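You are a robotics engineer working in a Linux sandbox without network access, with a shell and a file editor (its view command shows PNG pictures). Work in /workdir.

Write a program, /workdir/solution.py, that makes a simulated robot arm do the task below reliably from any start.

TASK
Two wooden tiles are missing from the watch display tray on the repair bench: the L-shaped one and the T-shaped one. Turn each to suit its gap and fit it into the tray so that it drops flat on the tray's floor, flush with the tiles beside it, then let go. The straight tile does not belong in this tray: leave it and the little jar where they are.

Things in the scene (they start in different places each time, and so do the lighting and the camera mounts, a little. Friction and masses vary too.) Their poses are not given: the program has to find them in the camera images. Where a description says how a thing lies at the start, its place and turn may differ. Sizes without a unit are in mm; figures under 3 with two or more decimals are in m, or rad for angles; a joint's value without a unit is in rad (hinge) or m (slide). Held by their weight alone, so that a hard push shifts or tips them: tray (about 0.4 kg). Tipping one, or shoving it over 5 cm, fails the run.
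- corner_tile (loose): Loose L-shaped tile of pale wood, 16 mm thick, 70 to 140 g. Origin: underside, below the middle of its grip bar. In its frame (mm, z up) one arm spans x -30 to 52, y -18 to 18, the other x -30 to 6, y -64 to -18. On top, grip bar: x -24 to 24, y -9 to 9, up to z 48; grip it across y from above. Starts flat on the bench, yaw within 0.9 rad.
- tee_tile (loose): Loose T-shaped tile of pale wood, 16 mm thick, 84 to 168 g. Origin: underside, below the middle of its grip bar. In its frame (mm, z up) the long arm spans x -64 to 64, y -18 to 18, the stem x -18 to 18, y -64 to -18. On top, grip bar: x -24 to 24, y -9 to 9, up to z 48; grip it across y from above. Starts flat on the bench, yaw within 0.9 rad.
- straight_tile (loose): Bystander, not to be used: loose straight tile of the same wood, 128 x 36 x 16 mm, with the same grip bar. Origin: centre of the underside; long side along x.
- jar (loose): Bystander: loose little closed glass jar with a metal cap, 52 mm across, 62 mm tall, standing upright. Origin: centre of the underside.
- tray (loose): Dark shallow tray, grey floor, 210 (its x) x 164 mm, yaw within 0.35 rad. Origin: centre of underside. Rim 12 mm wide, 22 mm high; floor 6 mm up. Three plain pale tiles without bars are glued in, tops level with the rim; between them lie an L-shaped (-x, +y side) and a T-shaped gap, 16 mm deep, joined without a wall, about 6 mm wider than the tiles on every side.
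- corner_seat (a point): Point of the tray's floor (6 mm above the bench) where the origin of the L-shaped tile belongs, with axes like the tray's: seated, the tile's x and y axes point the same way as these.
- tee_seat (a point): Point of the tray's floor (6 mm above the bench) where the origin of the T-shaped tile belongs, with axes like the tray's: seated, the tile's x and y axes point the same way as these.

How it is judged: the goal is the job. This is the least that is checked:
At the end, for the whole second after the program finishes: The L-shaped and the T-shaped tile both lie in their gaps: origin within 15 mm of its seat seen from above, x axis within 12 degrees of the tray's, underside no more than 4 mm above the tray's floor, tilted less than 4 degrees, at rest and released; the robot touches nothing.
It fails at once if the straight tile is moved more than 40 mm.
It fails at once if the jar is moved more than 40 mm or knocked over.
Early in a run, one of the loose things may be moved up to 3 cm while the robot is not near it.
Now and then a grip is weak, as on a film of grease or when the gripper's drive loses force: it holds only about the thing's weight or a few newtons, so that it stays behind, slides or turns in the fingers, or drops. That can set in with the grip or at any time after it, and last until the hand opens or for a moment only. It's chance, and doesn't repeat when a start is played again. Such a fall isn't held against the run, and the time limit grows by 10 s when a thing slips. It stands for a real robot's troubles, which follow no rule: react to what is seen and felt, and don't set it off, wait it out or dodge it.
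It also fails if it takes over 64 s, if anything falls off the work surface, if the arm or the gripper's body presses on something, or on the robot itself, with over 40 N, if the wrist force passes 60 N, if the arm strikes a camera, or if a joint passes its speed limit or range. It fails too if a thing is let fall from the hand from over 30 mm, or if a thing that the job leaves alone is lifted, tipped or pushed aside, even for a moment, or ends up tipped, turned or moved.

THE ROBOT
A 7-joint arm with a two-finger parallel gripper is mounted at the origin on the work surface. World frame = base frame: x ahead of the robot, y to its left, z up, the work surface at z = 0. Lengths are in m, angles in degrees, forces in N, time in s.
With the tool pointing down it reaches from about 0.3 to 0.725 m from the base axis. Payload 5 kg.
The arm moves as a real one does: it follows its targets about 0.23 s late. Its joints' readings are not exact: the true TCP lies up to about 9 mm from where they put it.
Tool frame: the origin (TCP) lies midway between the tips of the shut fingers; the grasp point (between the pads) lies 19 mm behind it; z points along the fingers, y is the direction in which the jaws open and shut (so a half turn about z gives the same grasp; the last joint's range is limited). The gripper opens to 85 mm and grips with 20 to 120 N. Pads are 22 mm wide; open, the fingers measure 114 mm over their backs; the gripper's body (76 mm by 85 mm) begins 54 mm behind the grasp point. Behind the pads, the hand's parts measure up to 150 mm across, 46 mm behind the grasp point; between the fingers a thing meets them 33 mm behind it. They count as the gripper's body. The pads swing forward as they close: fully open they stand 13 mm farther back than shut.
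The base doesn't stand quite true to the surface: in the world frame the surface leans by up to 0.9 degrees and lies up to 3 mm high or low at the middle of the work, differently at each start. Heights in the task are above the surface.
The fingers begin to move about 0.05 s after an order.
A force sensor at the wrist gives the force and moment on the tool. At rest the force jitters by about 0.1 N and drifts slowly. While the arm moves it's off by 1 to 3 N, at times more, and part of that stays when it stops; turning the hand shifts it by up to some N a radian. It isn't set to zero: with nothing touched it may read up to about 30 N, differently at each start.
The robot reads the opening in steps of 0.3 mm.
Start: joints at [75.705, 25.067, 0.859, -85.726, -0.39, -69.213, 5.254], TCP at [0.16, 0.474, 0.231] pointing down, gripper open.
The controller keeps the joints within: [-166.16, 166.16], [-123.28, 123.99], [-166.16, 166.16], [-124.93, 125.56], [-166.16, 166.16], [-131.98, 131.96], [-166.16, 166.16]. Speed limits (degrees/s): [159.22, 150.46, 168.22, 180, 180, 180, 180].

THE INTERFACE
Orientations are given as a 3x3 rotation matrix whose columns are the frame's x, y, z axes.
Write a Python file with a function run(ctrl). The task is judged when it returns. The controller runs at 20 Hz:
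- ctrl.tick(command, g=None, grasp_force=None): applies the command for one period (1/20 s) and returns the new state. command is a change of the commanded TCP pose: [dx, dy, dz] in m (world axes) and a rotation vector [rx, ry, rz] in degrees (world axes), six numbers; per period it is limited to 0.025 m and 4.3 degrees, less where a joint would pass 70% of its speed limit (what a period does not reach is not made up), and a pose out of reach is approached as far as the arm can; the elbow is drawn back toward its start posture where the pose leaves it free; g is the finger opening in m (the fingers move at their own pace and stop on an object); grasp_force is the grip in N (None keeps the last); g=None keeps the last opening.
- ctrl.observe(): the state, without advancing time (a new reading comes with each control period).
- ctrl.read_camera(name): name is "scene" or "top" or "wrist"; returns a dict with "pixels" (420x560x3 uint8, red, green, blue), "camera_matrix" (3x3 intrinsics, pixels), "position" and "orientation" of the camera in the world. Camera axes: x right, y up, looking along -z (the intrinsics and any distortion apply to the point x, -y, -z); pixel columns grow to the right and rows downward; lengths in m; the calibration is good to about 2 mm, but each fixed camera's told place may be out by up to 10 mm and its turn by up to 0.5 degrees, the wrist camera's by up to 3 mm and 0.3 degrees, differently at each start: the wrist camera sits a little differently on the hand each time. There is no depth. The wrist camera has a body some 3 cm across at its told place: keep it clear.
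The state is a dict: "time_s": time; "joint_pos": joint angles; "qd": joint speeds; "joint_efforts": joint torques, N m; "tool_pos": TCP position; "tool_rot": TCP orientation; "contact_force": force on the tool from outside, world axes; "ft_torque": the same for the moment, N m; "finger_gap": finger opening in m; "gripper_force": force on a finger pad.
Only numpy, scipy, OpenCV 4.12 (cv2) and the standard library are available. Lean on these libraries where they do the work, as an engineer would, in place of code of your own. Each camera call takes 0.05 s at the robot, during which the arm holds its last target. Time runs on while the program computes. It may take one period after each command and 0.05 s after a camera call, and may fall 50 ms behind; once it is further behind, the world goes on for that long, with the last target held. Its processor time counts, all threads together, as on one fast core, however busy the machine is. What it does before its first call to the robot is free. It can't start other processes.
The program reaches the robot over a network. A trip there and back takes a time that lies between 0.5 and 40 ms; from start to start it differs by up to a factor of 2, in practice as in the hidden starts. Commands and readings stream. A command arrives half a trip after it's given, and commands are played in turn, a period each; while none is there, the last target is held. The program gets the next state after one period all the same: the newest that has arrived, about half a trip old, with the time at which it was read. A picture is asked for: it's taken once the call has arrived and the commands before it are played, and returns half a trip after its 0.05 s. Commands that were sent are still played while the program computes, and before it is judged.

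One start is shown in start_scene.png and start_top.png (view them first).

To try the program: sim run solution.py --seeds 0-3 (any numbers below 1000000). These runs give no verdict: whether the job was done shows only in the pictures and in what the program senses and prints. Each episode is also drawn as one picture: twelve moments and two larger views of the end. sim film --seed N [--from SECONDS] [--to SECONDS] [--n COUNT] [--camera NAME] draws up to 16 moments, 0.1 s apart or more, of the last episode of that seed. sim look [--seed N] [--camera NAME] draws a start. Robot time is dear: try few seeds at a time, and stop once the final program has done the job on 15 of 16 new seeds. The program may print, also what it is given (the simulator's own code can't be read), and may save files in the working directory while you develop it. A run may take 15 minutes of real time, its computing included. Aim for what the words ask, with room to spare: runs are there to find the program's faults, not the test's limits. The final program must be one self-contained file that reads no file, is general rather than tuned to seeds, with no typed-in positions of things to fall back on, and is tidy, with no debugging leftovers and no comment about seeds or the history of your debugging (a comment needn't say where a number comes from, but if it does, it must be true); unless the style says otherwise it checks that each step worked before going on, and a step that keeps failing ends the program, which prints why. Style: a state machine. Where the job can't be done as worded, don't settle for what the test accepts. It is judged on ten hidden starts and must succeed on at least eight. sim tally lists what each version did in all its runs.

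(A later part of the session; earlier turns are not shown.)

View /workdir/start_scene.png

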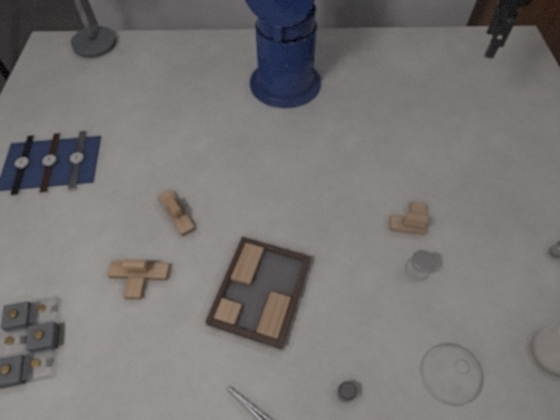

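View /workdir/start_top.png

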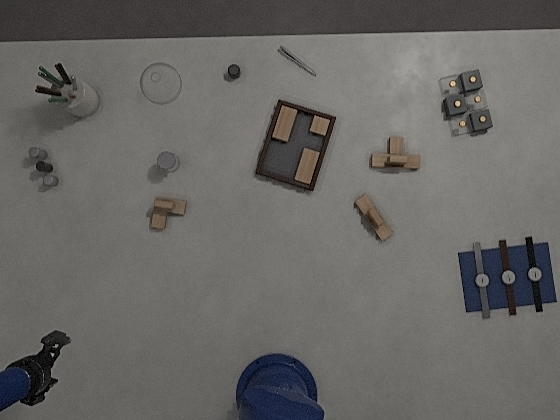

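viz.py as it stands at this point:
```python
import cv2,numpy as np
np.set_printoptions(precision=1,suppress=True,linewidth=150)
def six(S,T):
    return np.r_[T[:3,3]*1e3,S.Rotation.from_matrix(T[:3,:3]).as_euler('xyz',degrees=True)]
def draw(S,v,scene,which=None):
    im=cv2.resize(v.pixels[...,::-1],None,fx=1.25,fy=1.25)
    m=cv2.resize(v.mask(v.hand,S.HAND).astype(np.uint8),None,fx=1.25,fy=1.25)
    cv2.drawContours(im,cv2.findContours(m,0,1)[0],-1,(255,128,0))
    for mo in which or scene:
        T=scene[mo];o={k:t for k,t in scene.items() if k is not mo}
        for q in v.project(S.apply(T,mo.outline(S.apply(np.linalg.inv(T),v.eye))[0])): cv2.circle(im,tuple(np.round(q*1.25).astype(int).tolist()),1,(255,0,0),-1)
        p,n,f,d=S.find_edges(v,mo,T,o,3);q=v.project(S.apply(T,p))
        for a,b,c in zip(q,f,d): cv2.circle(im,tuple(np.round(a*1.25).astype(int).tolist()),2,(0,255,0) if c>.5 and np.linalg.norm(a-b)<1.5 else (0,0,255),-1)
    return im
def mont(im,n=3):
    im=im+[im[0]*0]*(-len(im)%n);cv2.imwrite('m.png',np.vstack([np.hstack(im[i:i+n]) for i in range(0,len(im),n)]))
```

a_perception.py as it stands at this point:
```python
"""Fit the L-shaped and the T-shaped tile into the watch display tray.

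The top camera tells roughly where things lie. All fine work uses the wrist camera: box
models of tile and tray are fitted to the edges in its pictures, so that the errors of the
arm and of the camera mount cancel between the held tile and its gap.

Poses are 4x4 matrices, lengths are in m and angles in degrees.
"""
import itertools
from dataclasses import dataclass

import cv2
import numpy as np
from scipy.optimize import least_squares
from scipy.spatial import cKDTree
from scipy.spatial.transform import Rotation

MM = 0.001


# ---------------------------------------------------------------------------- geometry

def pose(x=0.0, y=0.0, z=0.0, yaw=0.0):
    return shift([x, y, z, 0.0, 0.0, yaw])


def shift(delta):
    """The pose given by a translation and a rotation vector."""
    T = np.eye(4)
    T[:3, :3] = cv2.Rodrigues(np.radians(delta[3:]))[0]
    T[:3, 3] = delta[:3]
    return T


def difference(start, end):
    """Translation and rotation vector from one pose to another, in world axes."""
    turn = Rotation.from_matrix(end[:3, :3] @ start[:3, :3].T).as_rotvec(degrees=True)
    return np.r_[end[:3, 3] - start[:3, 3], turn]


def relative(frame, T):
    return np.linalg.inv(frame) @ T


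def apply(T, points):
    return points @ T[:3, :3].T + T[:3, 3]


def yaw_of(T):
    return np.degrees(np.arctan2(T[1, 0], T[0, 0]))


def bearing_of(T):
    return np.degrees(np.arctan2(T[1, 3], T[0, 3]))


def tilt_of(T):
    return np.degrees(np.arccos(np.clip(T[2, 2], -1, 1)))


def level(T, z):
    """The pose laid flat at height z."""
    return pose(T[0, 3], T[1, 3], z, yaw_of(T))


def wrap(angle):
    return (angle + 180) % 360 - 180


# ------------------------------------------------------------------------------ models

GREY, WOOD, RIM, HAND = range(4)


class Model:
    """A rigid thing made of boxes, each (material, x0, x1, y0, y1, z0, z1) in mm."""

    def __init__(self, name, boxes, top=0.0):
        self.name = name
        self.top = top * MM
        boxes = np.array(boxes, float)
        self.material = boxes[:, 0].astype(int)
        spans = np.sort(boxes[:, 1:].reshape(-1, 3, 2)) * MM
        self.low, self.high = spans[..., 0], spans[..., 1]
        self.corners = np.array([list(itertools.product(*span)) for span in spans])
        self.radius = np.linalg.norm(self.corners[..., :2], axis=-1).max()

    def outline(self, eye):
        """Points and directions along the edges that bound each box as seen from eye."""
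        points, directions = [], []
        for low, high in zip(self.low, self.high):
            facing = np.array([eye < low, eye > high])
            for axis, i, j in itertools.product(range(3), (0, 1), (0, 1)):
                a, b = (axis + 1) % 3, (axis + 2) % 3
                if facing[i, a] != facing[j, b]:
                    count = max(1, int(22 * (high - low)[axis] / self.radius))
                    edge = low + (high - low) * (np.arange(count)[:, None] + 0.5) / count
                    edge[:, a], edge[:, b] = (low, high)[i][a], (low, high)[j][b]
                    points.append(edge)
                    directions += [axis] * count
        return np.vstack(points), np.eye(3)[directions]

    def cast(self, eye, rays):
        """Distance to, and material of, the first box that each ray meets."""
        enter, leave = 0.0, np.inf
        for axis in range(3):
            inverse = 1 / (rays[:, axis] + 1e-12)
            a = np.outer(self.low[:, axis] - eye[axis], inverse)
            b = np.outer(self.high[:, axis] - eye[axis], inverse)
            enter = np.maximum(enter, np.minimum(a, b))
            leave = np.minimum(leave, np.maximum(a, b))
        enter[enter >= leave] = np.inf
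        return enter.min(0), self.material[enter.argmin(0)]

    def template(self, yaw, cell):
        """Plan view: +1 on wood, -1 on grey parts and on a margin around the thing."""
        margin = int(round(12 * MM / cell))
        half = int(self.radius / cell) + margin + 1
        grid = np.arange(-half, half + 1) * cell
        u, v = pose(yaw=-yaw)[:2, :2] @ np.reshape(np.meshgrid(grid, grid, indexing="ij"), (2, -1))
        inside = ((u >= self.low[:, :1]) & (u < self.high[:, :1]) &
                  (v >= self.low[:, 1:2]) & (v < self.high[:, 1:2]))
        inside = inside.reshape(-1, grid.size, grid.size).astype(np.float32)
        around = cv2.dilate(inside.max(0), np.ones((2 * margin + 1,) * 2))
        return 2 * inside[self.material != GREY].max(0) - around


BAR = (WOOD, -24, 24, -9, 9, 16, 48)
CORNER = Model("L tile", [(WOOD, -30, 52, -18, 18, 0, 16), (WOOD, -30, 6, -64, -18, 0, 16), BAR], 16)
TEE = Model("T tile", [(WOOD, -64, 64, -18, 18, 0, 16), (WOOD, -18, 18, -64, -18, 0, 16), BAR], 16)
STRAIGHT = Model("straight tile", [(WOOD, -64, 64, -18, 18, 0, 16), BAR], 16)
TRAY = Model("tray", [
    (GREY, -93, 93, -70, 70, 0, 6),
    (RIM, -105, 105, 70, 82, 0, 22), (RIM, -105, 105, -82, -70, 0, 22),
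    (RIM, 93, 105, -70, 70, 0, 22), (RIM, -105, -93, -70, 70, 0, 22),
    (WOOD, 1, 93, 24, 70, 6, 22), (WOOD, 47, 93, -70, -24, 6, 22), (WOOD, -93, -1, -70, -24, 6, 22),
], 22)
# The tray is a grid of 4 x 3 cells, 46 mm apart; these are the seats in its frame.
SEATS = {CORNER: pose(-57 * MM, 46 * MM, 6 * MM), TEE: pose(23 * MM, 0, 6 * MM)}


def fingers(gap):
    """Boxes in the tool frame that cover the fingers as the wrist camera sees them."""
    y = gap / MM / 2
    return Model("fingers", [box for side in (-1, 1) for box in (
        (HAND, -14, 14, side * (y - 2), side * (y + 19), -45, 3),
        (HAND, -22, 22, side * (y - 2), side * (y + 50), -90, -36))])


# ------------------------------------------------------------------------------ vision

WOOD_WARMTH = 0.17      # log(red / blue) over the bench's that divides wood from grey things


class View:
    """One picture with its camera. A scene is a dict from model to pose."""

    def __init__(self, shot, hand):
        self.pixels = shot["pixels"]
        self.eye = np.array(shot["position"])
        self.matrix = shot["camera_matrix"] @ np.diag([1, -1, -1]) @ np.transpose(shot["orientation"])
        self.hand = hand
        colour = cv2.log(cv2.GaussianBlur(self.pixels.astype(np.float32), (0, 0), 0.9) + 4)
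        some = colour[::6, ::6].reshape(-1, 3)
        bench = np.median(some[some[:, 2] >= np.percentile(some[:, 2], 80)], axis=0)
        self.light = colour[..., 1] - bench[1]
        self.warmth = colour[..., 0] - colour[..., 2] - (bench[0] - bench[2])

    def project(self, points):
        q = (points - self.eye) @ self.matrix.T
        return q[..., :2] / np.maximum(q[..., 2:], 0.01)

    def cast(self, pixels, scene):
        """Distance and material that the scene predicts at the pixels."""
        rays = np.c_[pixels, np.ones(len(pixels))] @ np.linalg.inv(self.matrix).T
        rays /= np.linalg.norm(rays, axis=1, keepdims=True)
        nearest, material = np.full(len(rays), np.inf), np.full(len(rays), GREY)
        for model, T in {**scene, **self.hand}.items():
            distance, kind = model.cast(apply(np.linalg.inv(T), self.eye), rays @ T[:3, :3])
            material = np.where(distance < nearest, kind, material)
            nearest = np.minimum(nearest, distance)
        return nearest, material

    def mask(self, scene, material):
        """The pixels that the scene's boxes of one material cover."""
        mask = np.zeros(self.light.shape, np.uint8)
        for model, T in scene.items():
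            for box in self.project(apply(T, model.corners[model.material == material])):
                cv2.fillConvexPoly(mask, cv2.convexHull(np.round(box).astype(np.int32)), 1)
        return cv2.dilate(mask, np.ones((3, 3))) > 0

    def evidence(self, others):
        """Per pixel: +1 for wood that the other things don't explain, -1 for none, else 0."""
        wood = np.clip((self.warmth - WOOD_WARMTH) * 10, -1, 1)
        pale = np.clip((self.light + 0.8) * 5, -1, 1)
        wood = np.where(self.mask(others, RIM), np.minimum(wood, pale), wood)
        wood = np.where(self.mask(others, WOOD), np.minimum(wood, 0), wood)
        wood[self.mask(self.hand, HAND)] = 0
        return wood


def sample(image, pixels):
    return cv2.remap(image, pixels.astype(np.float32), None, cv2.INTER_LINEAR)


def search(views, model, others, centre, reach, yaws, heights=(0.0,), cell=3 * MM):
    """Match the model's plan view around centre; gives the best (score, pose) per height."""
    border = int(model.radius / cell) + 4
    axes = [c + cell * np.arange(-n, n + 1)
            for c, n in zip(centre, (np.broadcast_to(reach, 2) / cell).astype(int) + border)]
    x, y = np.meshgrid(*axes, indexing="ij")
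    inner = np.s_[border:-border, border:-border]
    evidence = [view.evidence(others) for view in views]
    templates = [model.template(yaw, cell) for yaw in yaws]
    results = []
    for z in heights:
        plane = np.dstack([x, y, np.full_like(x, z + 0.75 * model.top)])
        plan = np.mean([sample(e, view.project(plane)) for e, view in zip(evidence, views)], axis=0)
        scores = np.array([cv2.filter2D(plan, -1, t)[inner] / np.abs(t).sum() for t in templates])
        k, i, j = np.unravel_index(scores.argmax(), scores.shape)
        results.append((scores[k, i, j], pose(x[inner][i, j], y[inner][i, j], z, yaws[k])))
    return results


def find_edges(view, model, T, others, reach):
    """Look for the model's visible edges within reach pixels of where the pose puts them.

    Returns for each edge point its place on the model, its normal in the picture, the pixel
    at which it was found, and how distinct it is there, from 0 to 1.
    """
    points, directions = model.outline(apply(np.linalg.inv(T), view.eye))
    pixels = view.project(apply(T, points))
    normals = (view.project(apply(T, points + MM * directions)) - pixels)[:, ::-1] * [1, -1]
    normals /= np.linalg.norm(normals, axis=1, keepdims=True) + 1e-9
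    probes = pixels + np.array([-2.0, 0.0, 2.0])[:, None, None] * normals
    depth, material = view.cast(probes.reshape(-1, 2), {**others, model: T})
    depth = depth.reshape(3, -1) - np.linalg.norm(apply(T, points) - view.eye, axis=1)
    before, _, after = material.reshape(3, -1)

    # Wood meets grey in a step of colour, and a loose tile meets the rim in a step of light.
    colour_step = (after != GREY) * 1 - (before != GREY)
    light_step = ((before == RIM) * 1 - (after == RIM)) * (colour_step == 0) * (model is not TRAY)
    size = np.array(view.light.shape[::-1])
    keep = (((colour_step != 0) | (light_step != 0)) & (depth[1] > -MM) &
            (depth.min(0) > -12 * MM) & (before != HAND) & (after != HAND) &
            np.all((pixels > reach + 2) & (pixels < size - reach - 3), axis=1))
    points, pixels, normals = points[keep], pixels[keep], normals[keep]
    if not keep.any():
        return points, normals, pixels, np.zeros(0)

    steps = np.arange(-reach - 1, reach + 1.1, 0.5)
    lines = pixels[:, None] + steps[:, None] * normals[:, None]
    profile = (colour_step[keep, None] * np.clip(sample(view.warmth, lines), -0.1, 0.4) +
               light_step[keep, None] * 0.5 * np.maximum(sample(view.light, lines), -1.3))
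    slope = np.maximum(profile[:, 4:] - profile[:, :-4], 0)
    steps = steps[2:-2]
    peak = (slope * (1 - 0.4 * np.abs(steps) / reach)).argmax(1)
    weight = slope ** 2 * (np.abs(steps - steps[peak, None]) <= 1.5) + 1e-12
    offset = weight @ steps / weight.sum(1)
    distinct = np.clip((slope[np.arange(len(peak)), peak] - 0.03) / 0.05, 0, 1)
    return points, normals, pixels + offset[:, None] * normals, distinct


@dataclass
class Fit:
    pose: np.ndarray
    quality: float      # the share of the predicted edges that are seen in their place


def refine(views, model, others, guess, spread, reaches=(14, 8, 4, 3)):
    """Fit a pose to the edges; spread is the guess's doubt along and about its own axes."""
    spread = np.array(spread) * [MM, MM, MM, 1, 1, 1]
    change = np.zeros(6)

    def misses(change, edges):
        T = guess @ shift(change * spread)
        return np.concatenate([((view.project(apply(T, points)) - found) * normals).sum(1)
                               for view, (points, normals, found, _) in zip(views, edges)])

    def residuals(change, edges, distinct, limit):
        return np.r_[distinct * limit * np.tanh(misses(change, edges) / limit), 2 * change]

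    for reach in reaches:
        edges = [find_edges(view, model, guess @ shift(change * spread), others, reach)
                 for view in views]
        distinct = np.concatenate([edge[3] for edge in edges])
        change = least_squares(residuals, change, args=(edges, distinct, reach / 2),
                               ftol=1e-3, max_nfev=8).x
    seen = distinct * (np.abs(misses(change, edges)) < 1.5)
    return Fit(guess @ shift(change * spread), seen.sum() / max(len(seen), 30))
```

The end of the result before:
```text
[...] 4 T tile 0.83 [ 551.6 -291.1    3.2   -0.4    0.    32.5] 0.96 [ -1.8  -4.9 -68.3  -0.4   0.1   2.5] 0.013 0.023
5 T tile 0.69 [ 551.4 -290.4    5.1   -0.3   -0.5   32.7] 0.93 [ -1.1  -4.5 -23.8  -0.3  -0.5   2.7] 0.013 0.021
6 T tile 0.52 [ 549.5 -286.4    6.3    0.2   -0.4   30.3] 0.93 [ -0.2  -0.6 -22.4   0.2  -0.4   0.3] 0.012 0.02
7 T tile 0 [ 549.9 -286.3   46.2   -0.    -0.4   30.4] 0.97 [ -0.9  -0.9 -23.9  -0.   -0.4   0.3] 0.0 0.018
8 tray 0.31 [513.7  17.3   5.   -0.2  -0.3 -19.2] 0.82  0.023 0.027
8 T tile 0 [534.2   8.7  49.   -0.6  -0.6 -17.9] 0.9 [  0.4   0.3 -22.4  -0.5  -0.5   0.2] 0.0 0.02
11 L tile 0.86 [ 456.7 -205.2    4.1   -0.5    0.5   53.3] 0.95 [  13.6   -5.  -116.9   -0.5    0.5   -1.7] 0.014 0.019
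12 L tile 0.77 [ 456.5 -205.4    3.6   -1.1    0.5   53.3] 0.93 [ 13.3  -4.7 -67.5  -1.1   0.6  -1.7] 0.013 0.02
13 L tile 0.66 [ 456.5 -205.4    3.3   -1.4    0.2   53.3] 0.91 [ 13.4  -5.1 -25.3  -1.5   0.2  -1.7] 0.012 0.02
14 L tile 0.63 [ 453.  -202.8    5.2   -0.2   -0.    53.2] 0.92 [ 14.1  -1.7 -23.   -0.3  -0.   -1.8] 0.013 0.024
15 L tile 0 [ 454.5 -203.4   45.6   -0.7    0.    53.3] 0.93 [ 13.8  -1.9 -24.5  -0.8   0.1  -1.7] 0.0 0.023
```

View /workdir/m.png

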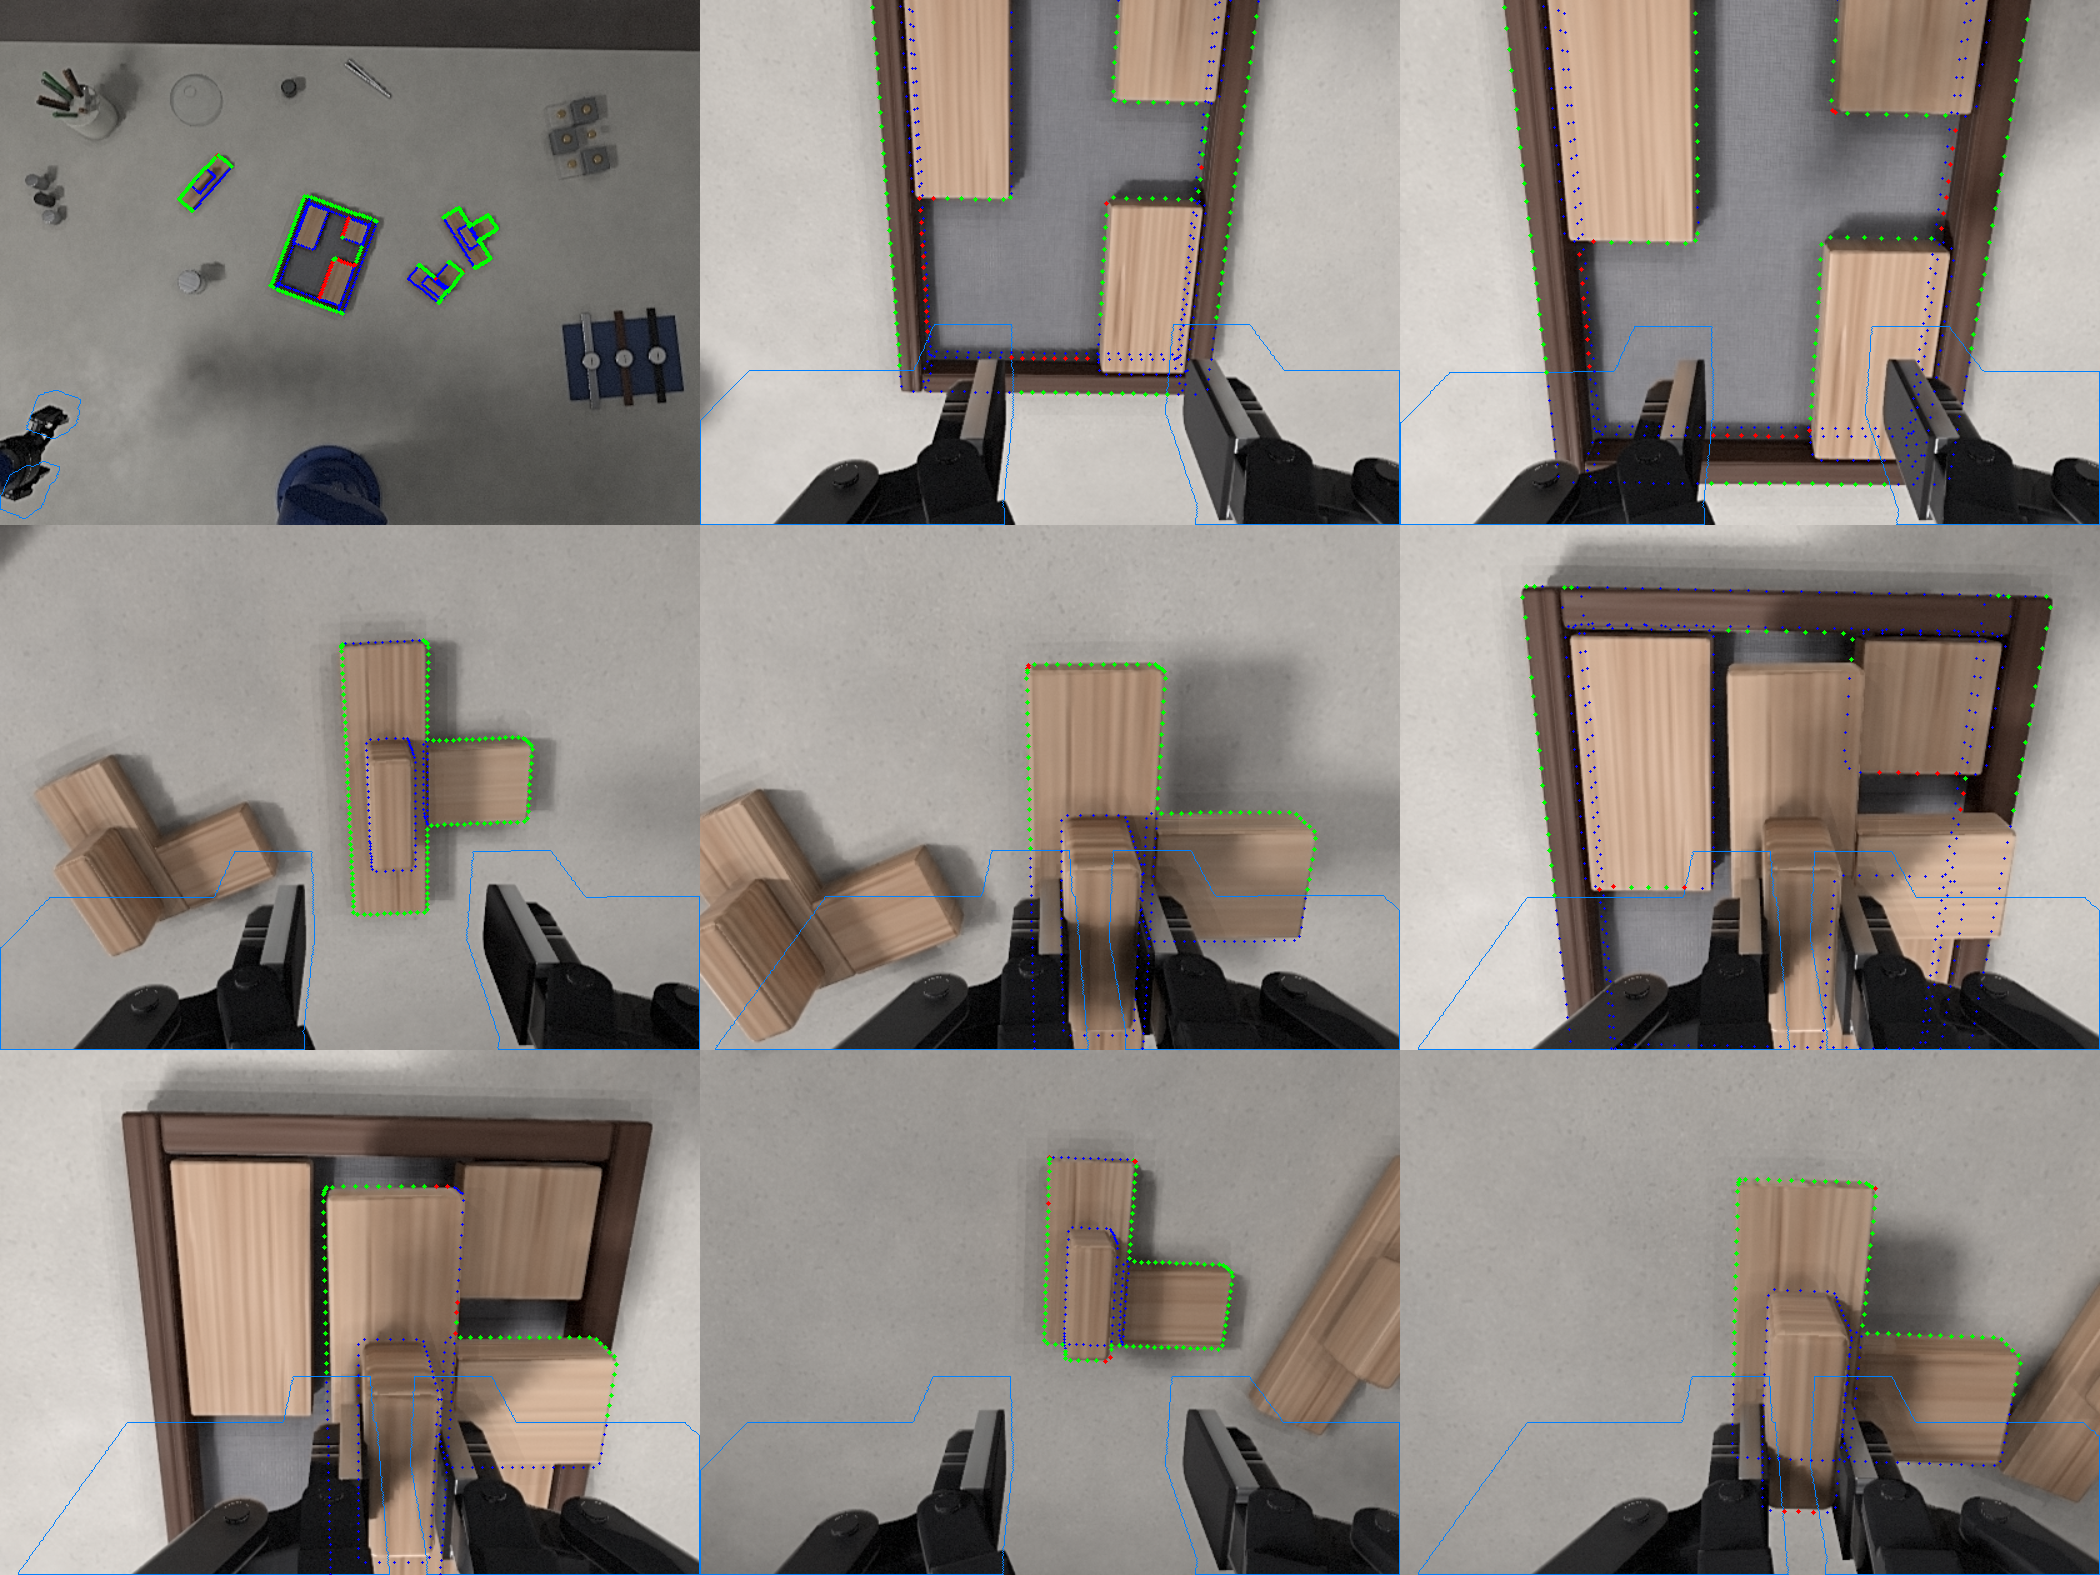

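```bash
cd /workdir; python3 - <<'E'
s=open('a_perception.py').read()
def rep(a,b):
    global s
    assert s.count(a)==1,a; s=s.replace(a,b)
rep('''in the tool frame that''','''in the hand's frame that''')
rep('''        (HAND, -14, 14, side * (y - 2), side * (y + 19), -45, 3),
        (HAND, -22, 22, side * (y - 2), side * (y + 50), -90, -36))])''','''        (HAND, -12, 12, side * (y - 2), side * (y + 17), 0, 55),
        (HAND, -20, 20, side * (y - 2), side * (y + 50), 50, 90))])''')
rep('''Distance and material that the scene predicts at the pixels."""''','''Distance, material and owner (index in the scene) predicted at the pixels."""''')
rep('''        nearest, material = np.full(len(rays), np.inf), np.full(len(rays), GREY)
        for model, T in {**scene, **self.hand}.items():
            distance, kind = model.cast(apply(np.linalg.inv(T), self.eye), rays @ T[:3, :3])
            material = np.where(distance < nearest, kind, material)
            nearest = np.minimum(nearest, distance)
        return nearest, material
''','''        distance, material = np.stack(
            [model.cast(apply(np.linalg.inv(T), self.eye), rays @ T[:3, :3])
             for model, T in {**scene, **self.hand}.items()], axis=1)
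        nearest, owner = distance.min(0), distance.argmin(0)
        return nearest, np.where(np.isfinite(nearest), owner.choose(material), GREY), owner
''')
a=s.index('    depth, material = view.cast(');b=s.index('    points, pixels, normals = points[keep]')
s=s[:a]+'''    depth, material, owner = (
        found.reshape(3, -1) for found in view.cast(probes.reshape(-1, 2), {model: T, **others}))
    visible = depth[1] > np.linalg.norm(apply(T, points) - view.eye, axis=1) - MM
    own = (owner == 0) & (material != GREY)
    inward = own[2] * 1 - own[0]
    beyond = np.where(own[0], material[2], material[0])

    # Wood meets grey in a step of colour, and a loose tile meets the rim in a step of light.
    colour_step, light_step = inward * (beyond == GREY), inward * (beyond == RIM)
    size = np.array(view.light.shape[::-1])
    keep = (visible & (colour_step + light_step != 0) &
            np.all((pixels > reach + 2) & (pixels < size - reach - 3), axis=1))
'''+s[b:]
open('a_perception.py','w').write(s)
E
mkdir -p d/top; for s in $(seq 100 147); do f=$(sim look --seed $s --camera top | cut -d' ' -f2); mv $f d/top/$s.png; done
cat > t2.py <<'E'
import pickle,glob,a_perception as S
from a_perception import *
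from viz import *
c=pickle.load(open('d/p0.pkl','rb'))[0][1];ims=[]
for fn in sorted(glob.glob('d/top/*')):
    c['pixels']=cv2.imread(fn)[...,::-1];V=[View(c,{})];sc={};out=fn[6:9]
    for m in (TRAY,TEE,STRAIGHT,CORNER):
        (s,T),=search(V,m,sc,(.52,0),(.25,.5),np.arange(-30,31,5) if m is TRAY else np.arange(-180,180,10),cell=.005)
        f=refine(V,m,sc,T,(10,10,1,.3,.3,8),(4,3));sc[m]=T=f.pose
        out+=' | %.2f %.2f %4d %4d y%4d tw%4d'%(s,f.quality,T[0,3]*1e3,T[1,3]*1e3,yaw_of(T),wrap(yaw_of(T)-bearing_of(T)))
    print(out);ims.append(cv2.imread(fn)[90:290,90:450])
mont(ims,6)
E
python3 t2.py
```

View /workdir/m.png

```text
100 | 0.71 0.86  607   21 y -19 tw -21 | 0.71 0.94  665 -283 y -22 tw   0 | 0.70 0.96  488  303 y-177 tw 151 | 0.75 0.88  470 -268 y  42 tw  71
101 | 0.79 0.85  620    8 y   2 tw   1 | 0.74 0.86  567  318 y-127 tw-156 | 0.71 0.94  690  291 y  -8 tw -31 | 0.78 0.90  402 -200 y -19 tw   7
102 | 0.77 0.90  555   23 y  -8 tw -11 | 0.72 0.94  473 -267 y -16 tw  12 | 0.77 0.98  471  299 y-129 tw-161 | 0.75 0.97  661 -299 y   7 tw  31
103 | 0.83 0.79  575  -25 y  15 tw  18 | 0.73 0.84  655  294 y  28 tw   4 | 0.81 0.95  475 -257 y -38 tw -10 | 0.74 0.96  652 -309 y  19 tw  45
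104 | 0.83 0.92  609   11 y -16 tw -17 | 0.76 0.96  640 -314 y   1 tw  27 | 0.70 0.99  663  301 y 177 tw 152 | 0.78 0.96  469  291 y  -9 tw -41
105 | 0.77 0.77  632  -14 y   0 tw   1 | 0.83 0.99  566 -250 y 129 tw 153 | 0.77 1.00  605  313 y 179 tw 152 | 0.80 0.97  380  306 y   3 tw -35
106 | 0.81 0.94  556   81 y  -2 tw -10 | 0.74 0.97  601  396 y-145 tw-179 | 0.77 1.00  452  277 y -39 tw -70 | 0.76 0.92  625 -218 y-152 tw-133
107 | 0.85 0.91  510  -20 y   8 tw  10 | 0.81 0.96  604  221 y-149 tw-169 | 0.79 1.00  613 -292 y-142 tw-117 | 0.82 0.96  359 -354 y  67 tw 111
108 | 0.81 0.87  560   -2 y  -5 tw  -4 | 0.75 0.96  556 -296 y -13 tw  14 | 0.78 0.99  452 -353 y -42 tw  -4 | 0.78 0.95  579  248 y  57 tw  34
109 | 0.80 0.93  560   37 y  -5 tw  -9 | 0.74 0.96  650 -304 y   3 tw  28 | 0.80 0.96  616  321 y-147 tw-175 | 0.81 0.96  459 -296 y   0 tw  33
110 | 0.79 0.87  550  -65 y   0 tw   5 | 0.74 0.96  516 -340 y  24 tw  58 | 0.71 1.00  441  268 y 177 tw 146 | 0.74 0.87  511 -257 y-169 tw-142
111 | 0.78 0.80  614  -98 y   6 tw  16 | 0.78 0.96  404  149 y-100 tw-120 | 0.81 1.00  631 -269 y-143 tw-120 | 0.77 0.91  533  220 y  29 tw   7
112 | 0.77 0.87  512  102 y -18 tw -29 | 0.71 0.96  533 -327 y  87 tw 119 | 0.78 0.99  605 -185 y-155 tw-138 | 0.74 0.96  523  375 y -17 tw -53
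113 | 0.77 0.86  613  -78 y   4 tw  12 | 0.69 0.94  570  238 y   3 tw -19 | 0.74 0.95  467  296 y-152 tw 174 | 0.75 0.95  637 -384 y -74 tw -42
114 | 0.80 0.81  620 -102 y   8 tw  17 | 0.82 0.97  415  214 y  59 tw  31 | 0.81 1.00  633  293 y-111 tw-135 | 0.77 0.99  547 -316 y   7 tw  37
115 | 0.81 0.88  628  -11 y  13 tw  14 | 0.76 0.98  593 -291 y -73 tw -47 | 0.81 1.00  427 -301 y-157 tw-122 | 0.74 0.91  449  119 y 122 tw 107
116 | 0.74 0.92  601   69 y  19 tw  12 | 0.67 0.93  509  259 y 116 tw  89 | 0.68 0.91  672  303 y -24 tw -48 | 0.64 0.87  417 -191 y  83 tw 108
117 | 0.82 0.87  587  -44 y  -5 tw   0 | 0.81 0.95  427 -274 y -18 tw  14 | 0.80 1.00  609  286 y-143 tw-168 | 0.80 0.97  634 -310 y  -9 tw  16
118 | 0.80 0.94  633   46 y -12 tw -16 | 0.80 0.94  344 -324 y  59 tw 102 | 0.75 0.95  432  311 y-168 tw 155 | 0.77 0.98  600 -219 y  12 tw  32
119 | 0.83 0.89  600  -53 y -13 tw  -8 | 0.71 0.96  538  414 y -98 tw-135 | 0.80 1.00  408 -240 y 178 tw-151 | 0.82 0.97  379  219 y -50 tw -80
120 | 0.82 0.87  619  -51 y   6 tw  11 | 0.75 0.97  476 -307 y  -1 tw  31 | 0.70 0.97  477  279 y -13 tw -43 | 0.77 0.94  665 -321 y -11 tw  14
121 | 0.77 0.89  615  -84 y   4 tw  11 | 0.79 0.98  379 -261 y -90 tw -56 | 0.78 1.00  654 -302 y-168 tw-143 | 0.75 0.99  685  132 y -95 tw-106
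122 | 0.66 0.71  586  -51 y -11 tw  -6 | 0.66 0.70  625 -255 y -28 tw  -6 | 0.60 0.89  701  311 y -15 tw -39 | 0.64 0.88  578  290 y -99 tw-126
123 | 0.76 0.86  572  -52 y -12 tw  -7 | 0.71 0.95  632  305 y -26 tw -52 | 0.76 0.97  427  289 y-166 tw 159 | 0.78 0.97  459 -303 y -21 tw  12
124 | 0.83 0.81  596   13 y  10 tw   9 | 0.75 0.99  655 -298 y -35 tw -11 | 0.69 1.00  636  269 y-179 tw 157 | 0.77 1.00  463  286 y   9 tw -21
125 | 0.72 0.92  637   68 y -13 tw -19 | 0.74 0.95  498 -348 y-166 tw-131 | 0.77 0.99  653 -332 y -31 tw  -4 | 0.69 0.95  439  371 y  77 tw  37
126 | 0.81 0.89  629   17 y  19 tw  18 | 0.78 0.97  692  224 y -12 tw -30 | 0.78 1.00  620 -251 y -26 tw  -3 | 0.81 1.00  574  335 y -51 tw -81
127 | 0.77 0.84  597   36 y  17 tw  13 | 0.78 0.97  419 -390 y -22 tw  20 | 0.77 0.99  430  299 y -13 tw -48 | 0.79 0.98  543  256 y  57 tw  32
128 | 0.81 0.85  480   43 y  -3 tw  -8 | 0.81 0.95  558 -370 y   8 tw  42 | 0.77 0.99  597  281 y -34 tw -59 | 0.82 0.99  547 -244 y-145 tw-121
129 | 0.82 0.87  605   27 y  14 tw  11 | 0.78 0.96  632 -309 y-135 tw-109 | 0.78 1.00  653  288 y-152 tw-176 | 0.84 0.97  388 -376 y -58 tw -14
130 | 0.78 0.86  555  -62 y  -5 tw   1 | 0.67 0.88  639  245 y  25 tw   4 | 0.72 0.99  444 -318 y 176 tw-147 | 0.75 0.97  618 -326 y   0 tw  28
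131 | 0.78 0.77  647  -90 y -12 tw  -4 | 0.75 0.93  536  340 y  83 tw  50 | 0.77 1.00  412  320 y -43 tw -80 | 0.79 0.96  513 -259 y 125 tw 152
132 | 0.76 0.85  652   94 y  16 tw   8 | 0.74 0.97  644 -321 y -97 tw -70 | 0.79 0.99  455 -280 y -28 tw   2 | 0.77 0.98  435  187 y -74 tw -97
133 | 0.75 0.80  578  -67 y   4 tw  11 | 0.76 0.96  374 -259 y -28 tw   6 | 0.70 0.96  618  300 y-178 tw 155 | 0.78 0.96  620 -248 y -29 tw  -7
134 | 0.78 0.82  688  121 y  11 tw   1 | 0.77 0.90  455  208 y -99 tw-123 | 0.77 0.90  409 -288 y -54 tw -18 | 0.78 0.95  554 -228 y   8 tw  31
135 | 0.75 0.78  648  -13 y  19 tw  20 | 0.71 0.95  600  283 y 174 tw 149 | 0.74 0.92  440  225 y -13 tw -40 | 0.79 0.98  483 -322 y -28 tw   5
136 | 0.80 0.91  607  -29 y  -4 tw  -1 | 0.77 0.98  486 -303 y -21 tw  10 | 0.77 1.00  611  337 y-171 tw 159 | 0.78 0.86  421  272 y  61 tw  28
137 | 0.76 0.84  579  -29 y   5 tw   8 | 0.79 0.98  517 -394 y-152 tw-115 | 0.79 0.99  630  267 y -13 tw -36 | 0.81 0.97  570  154 y-157 tw-172
138 | 0.68 0.80  520   35 y  16 tw  12 | 0.60 0.86  569  235 y -69 tw -92 | 0.69 0.96  433  310 y  -9 tw -45 | 0.70 0.94  588 -366 y-111 tw -79
139 | 0.76 0.86  533  105 y -17 tw -28 | 0.70 0.88  628 -237 y -77 tw -56 | 0.77 0.94  489  281 y -37 tw -67 | 0.77 0.94  431 -156 y -12 tw   7
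140 | 0.79 0.89  645   34 y -12 tw -15 | 0.80 0.99  432  262 y 139 tw 107 | 0.81 0.99  459 -315 y -41 tw  -7 | 0.79 0.98  554 -216 y-125 tw-104
141 | 0.77 0.93  606   38 y -13 tw -17 | 0.73 0.98  478  276 y  -9 tw -39 | 0.76 0.92  660  294 y -30 tw -54 | 0.76 0.95  641 -325 y -20 tw   6
142 | 0.80 0.92  608 -129 y  17 tw  29 | 0.80 0.97  465 -319 y -90 tw -56 | 0.78 0.97  687  270 y -11 tw -33 | 0.77 0.96  580  398 y -12 tw -46
143 | 0.75 0.87  632  -29 y   6 tw   9 | 0.73 0.94  499  240 y  -7 tw -33 | 0.77 0.98  639  235 y-123 tw-143 | 0.73 0.93  454 -208 y -99 tw -75
144 | 0.74 0.78  657  -47 y -15 tw -11 | 0.75 0.94  583 -347 y  13 tw  44 | 0.80 0.99  416 -306 y -39 tw  -3 | 0.76 0.88  422  142 y -27 tw -45
145 | 0.84 0.89  581  -31 y -10 tw  -7 | 0.76 0.99  464  280 y  -6 tw -37 | 0.75 1.00  456 -289 y-176 tw-144 | 0.83 1.00  620  306 y  29 tw   3
146 | 0.75 0.82  604  -25 y  -6 tw  -3 | 0.74 0.92  658 -295 y -17 tw   7 | 0.71 0.96  481  245 y -13 tw -40 | 0.77 0.91  458 -295 y  22 tw  55
147 | 0.79 0.87  492  120 y   3 tw -10 | 0.82 0.96  400 -381 y-129 tw -86 | 0.82 0.99  616 -240 y-140 tw-119 | 0.77 0.96  552  313 y-148 tw-177
```

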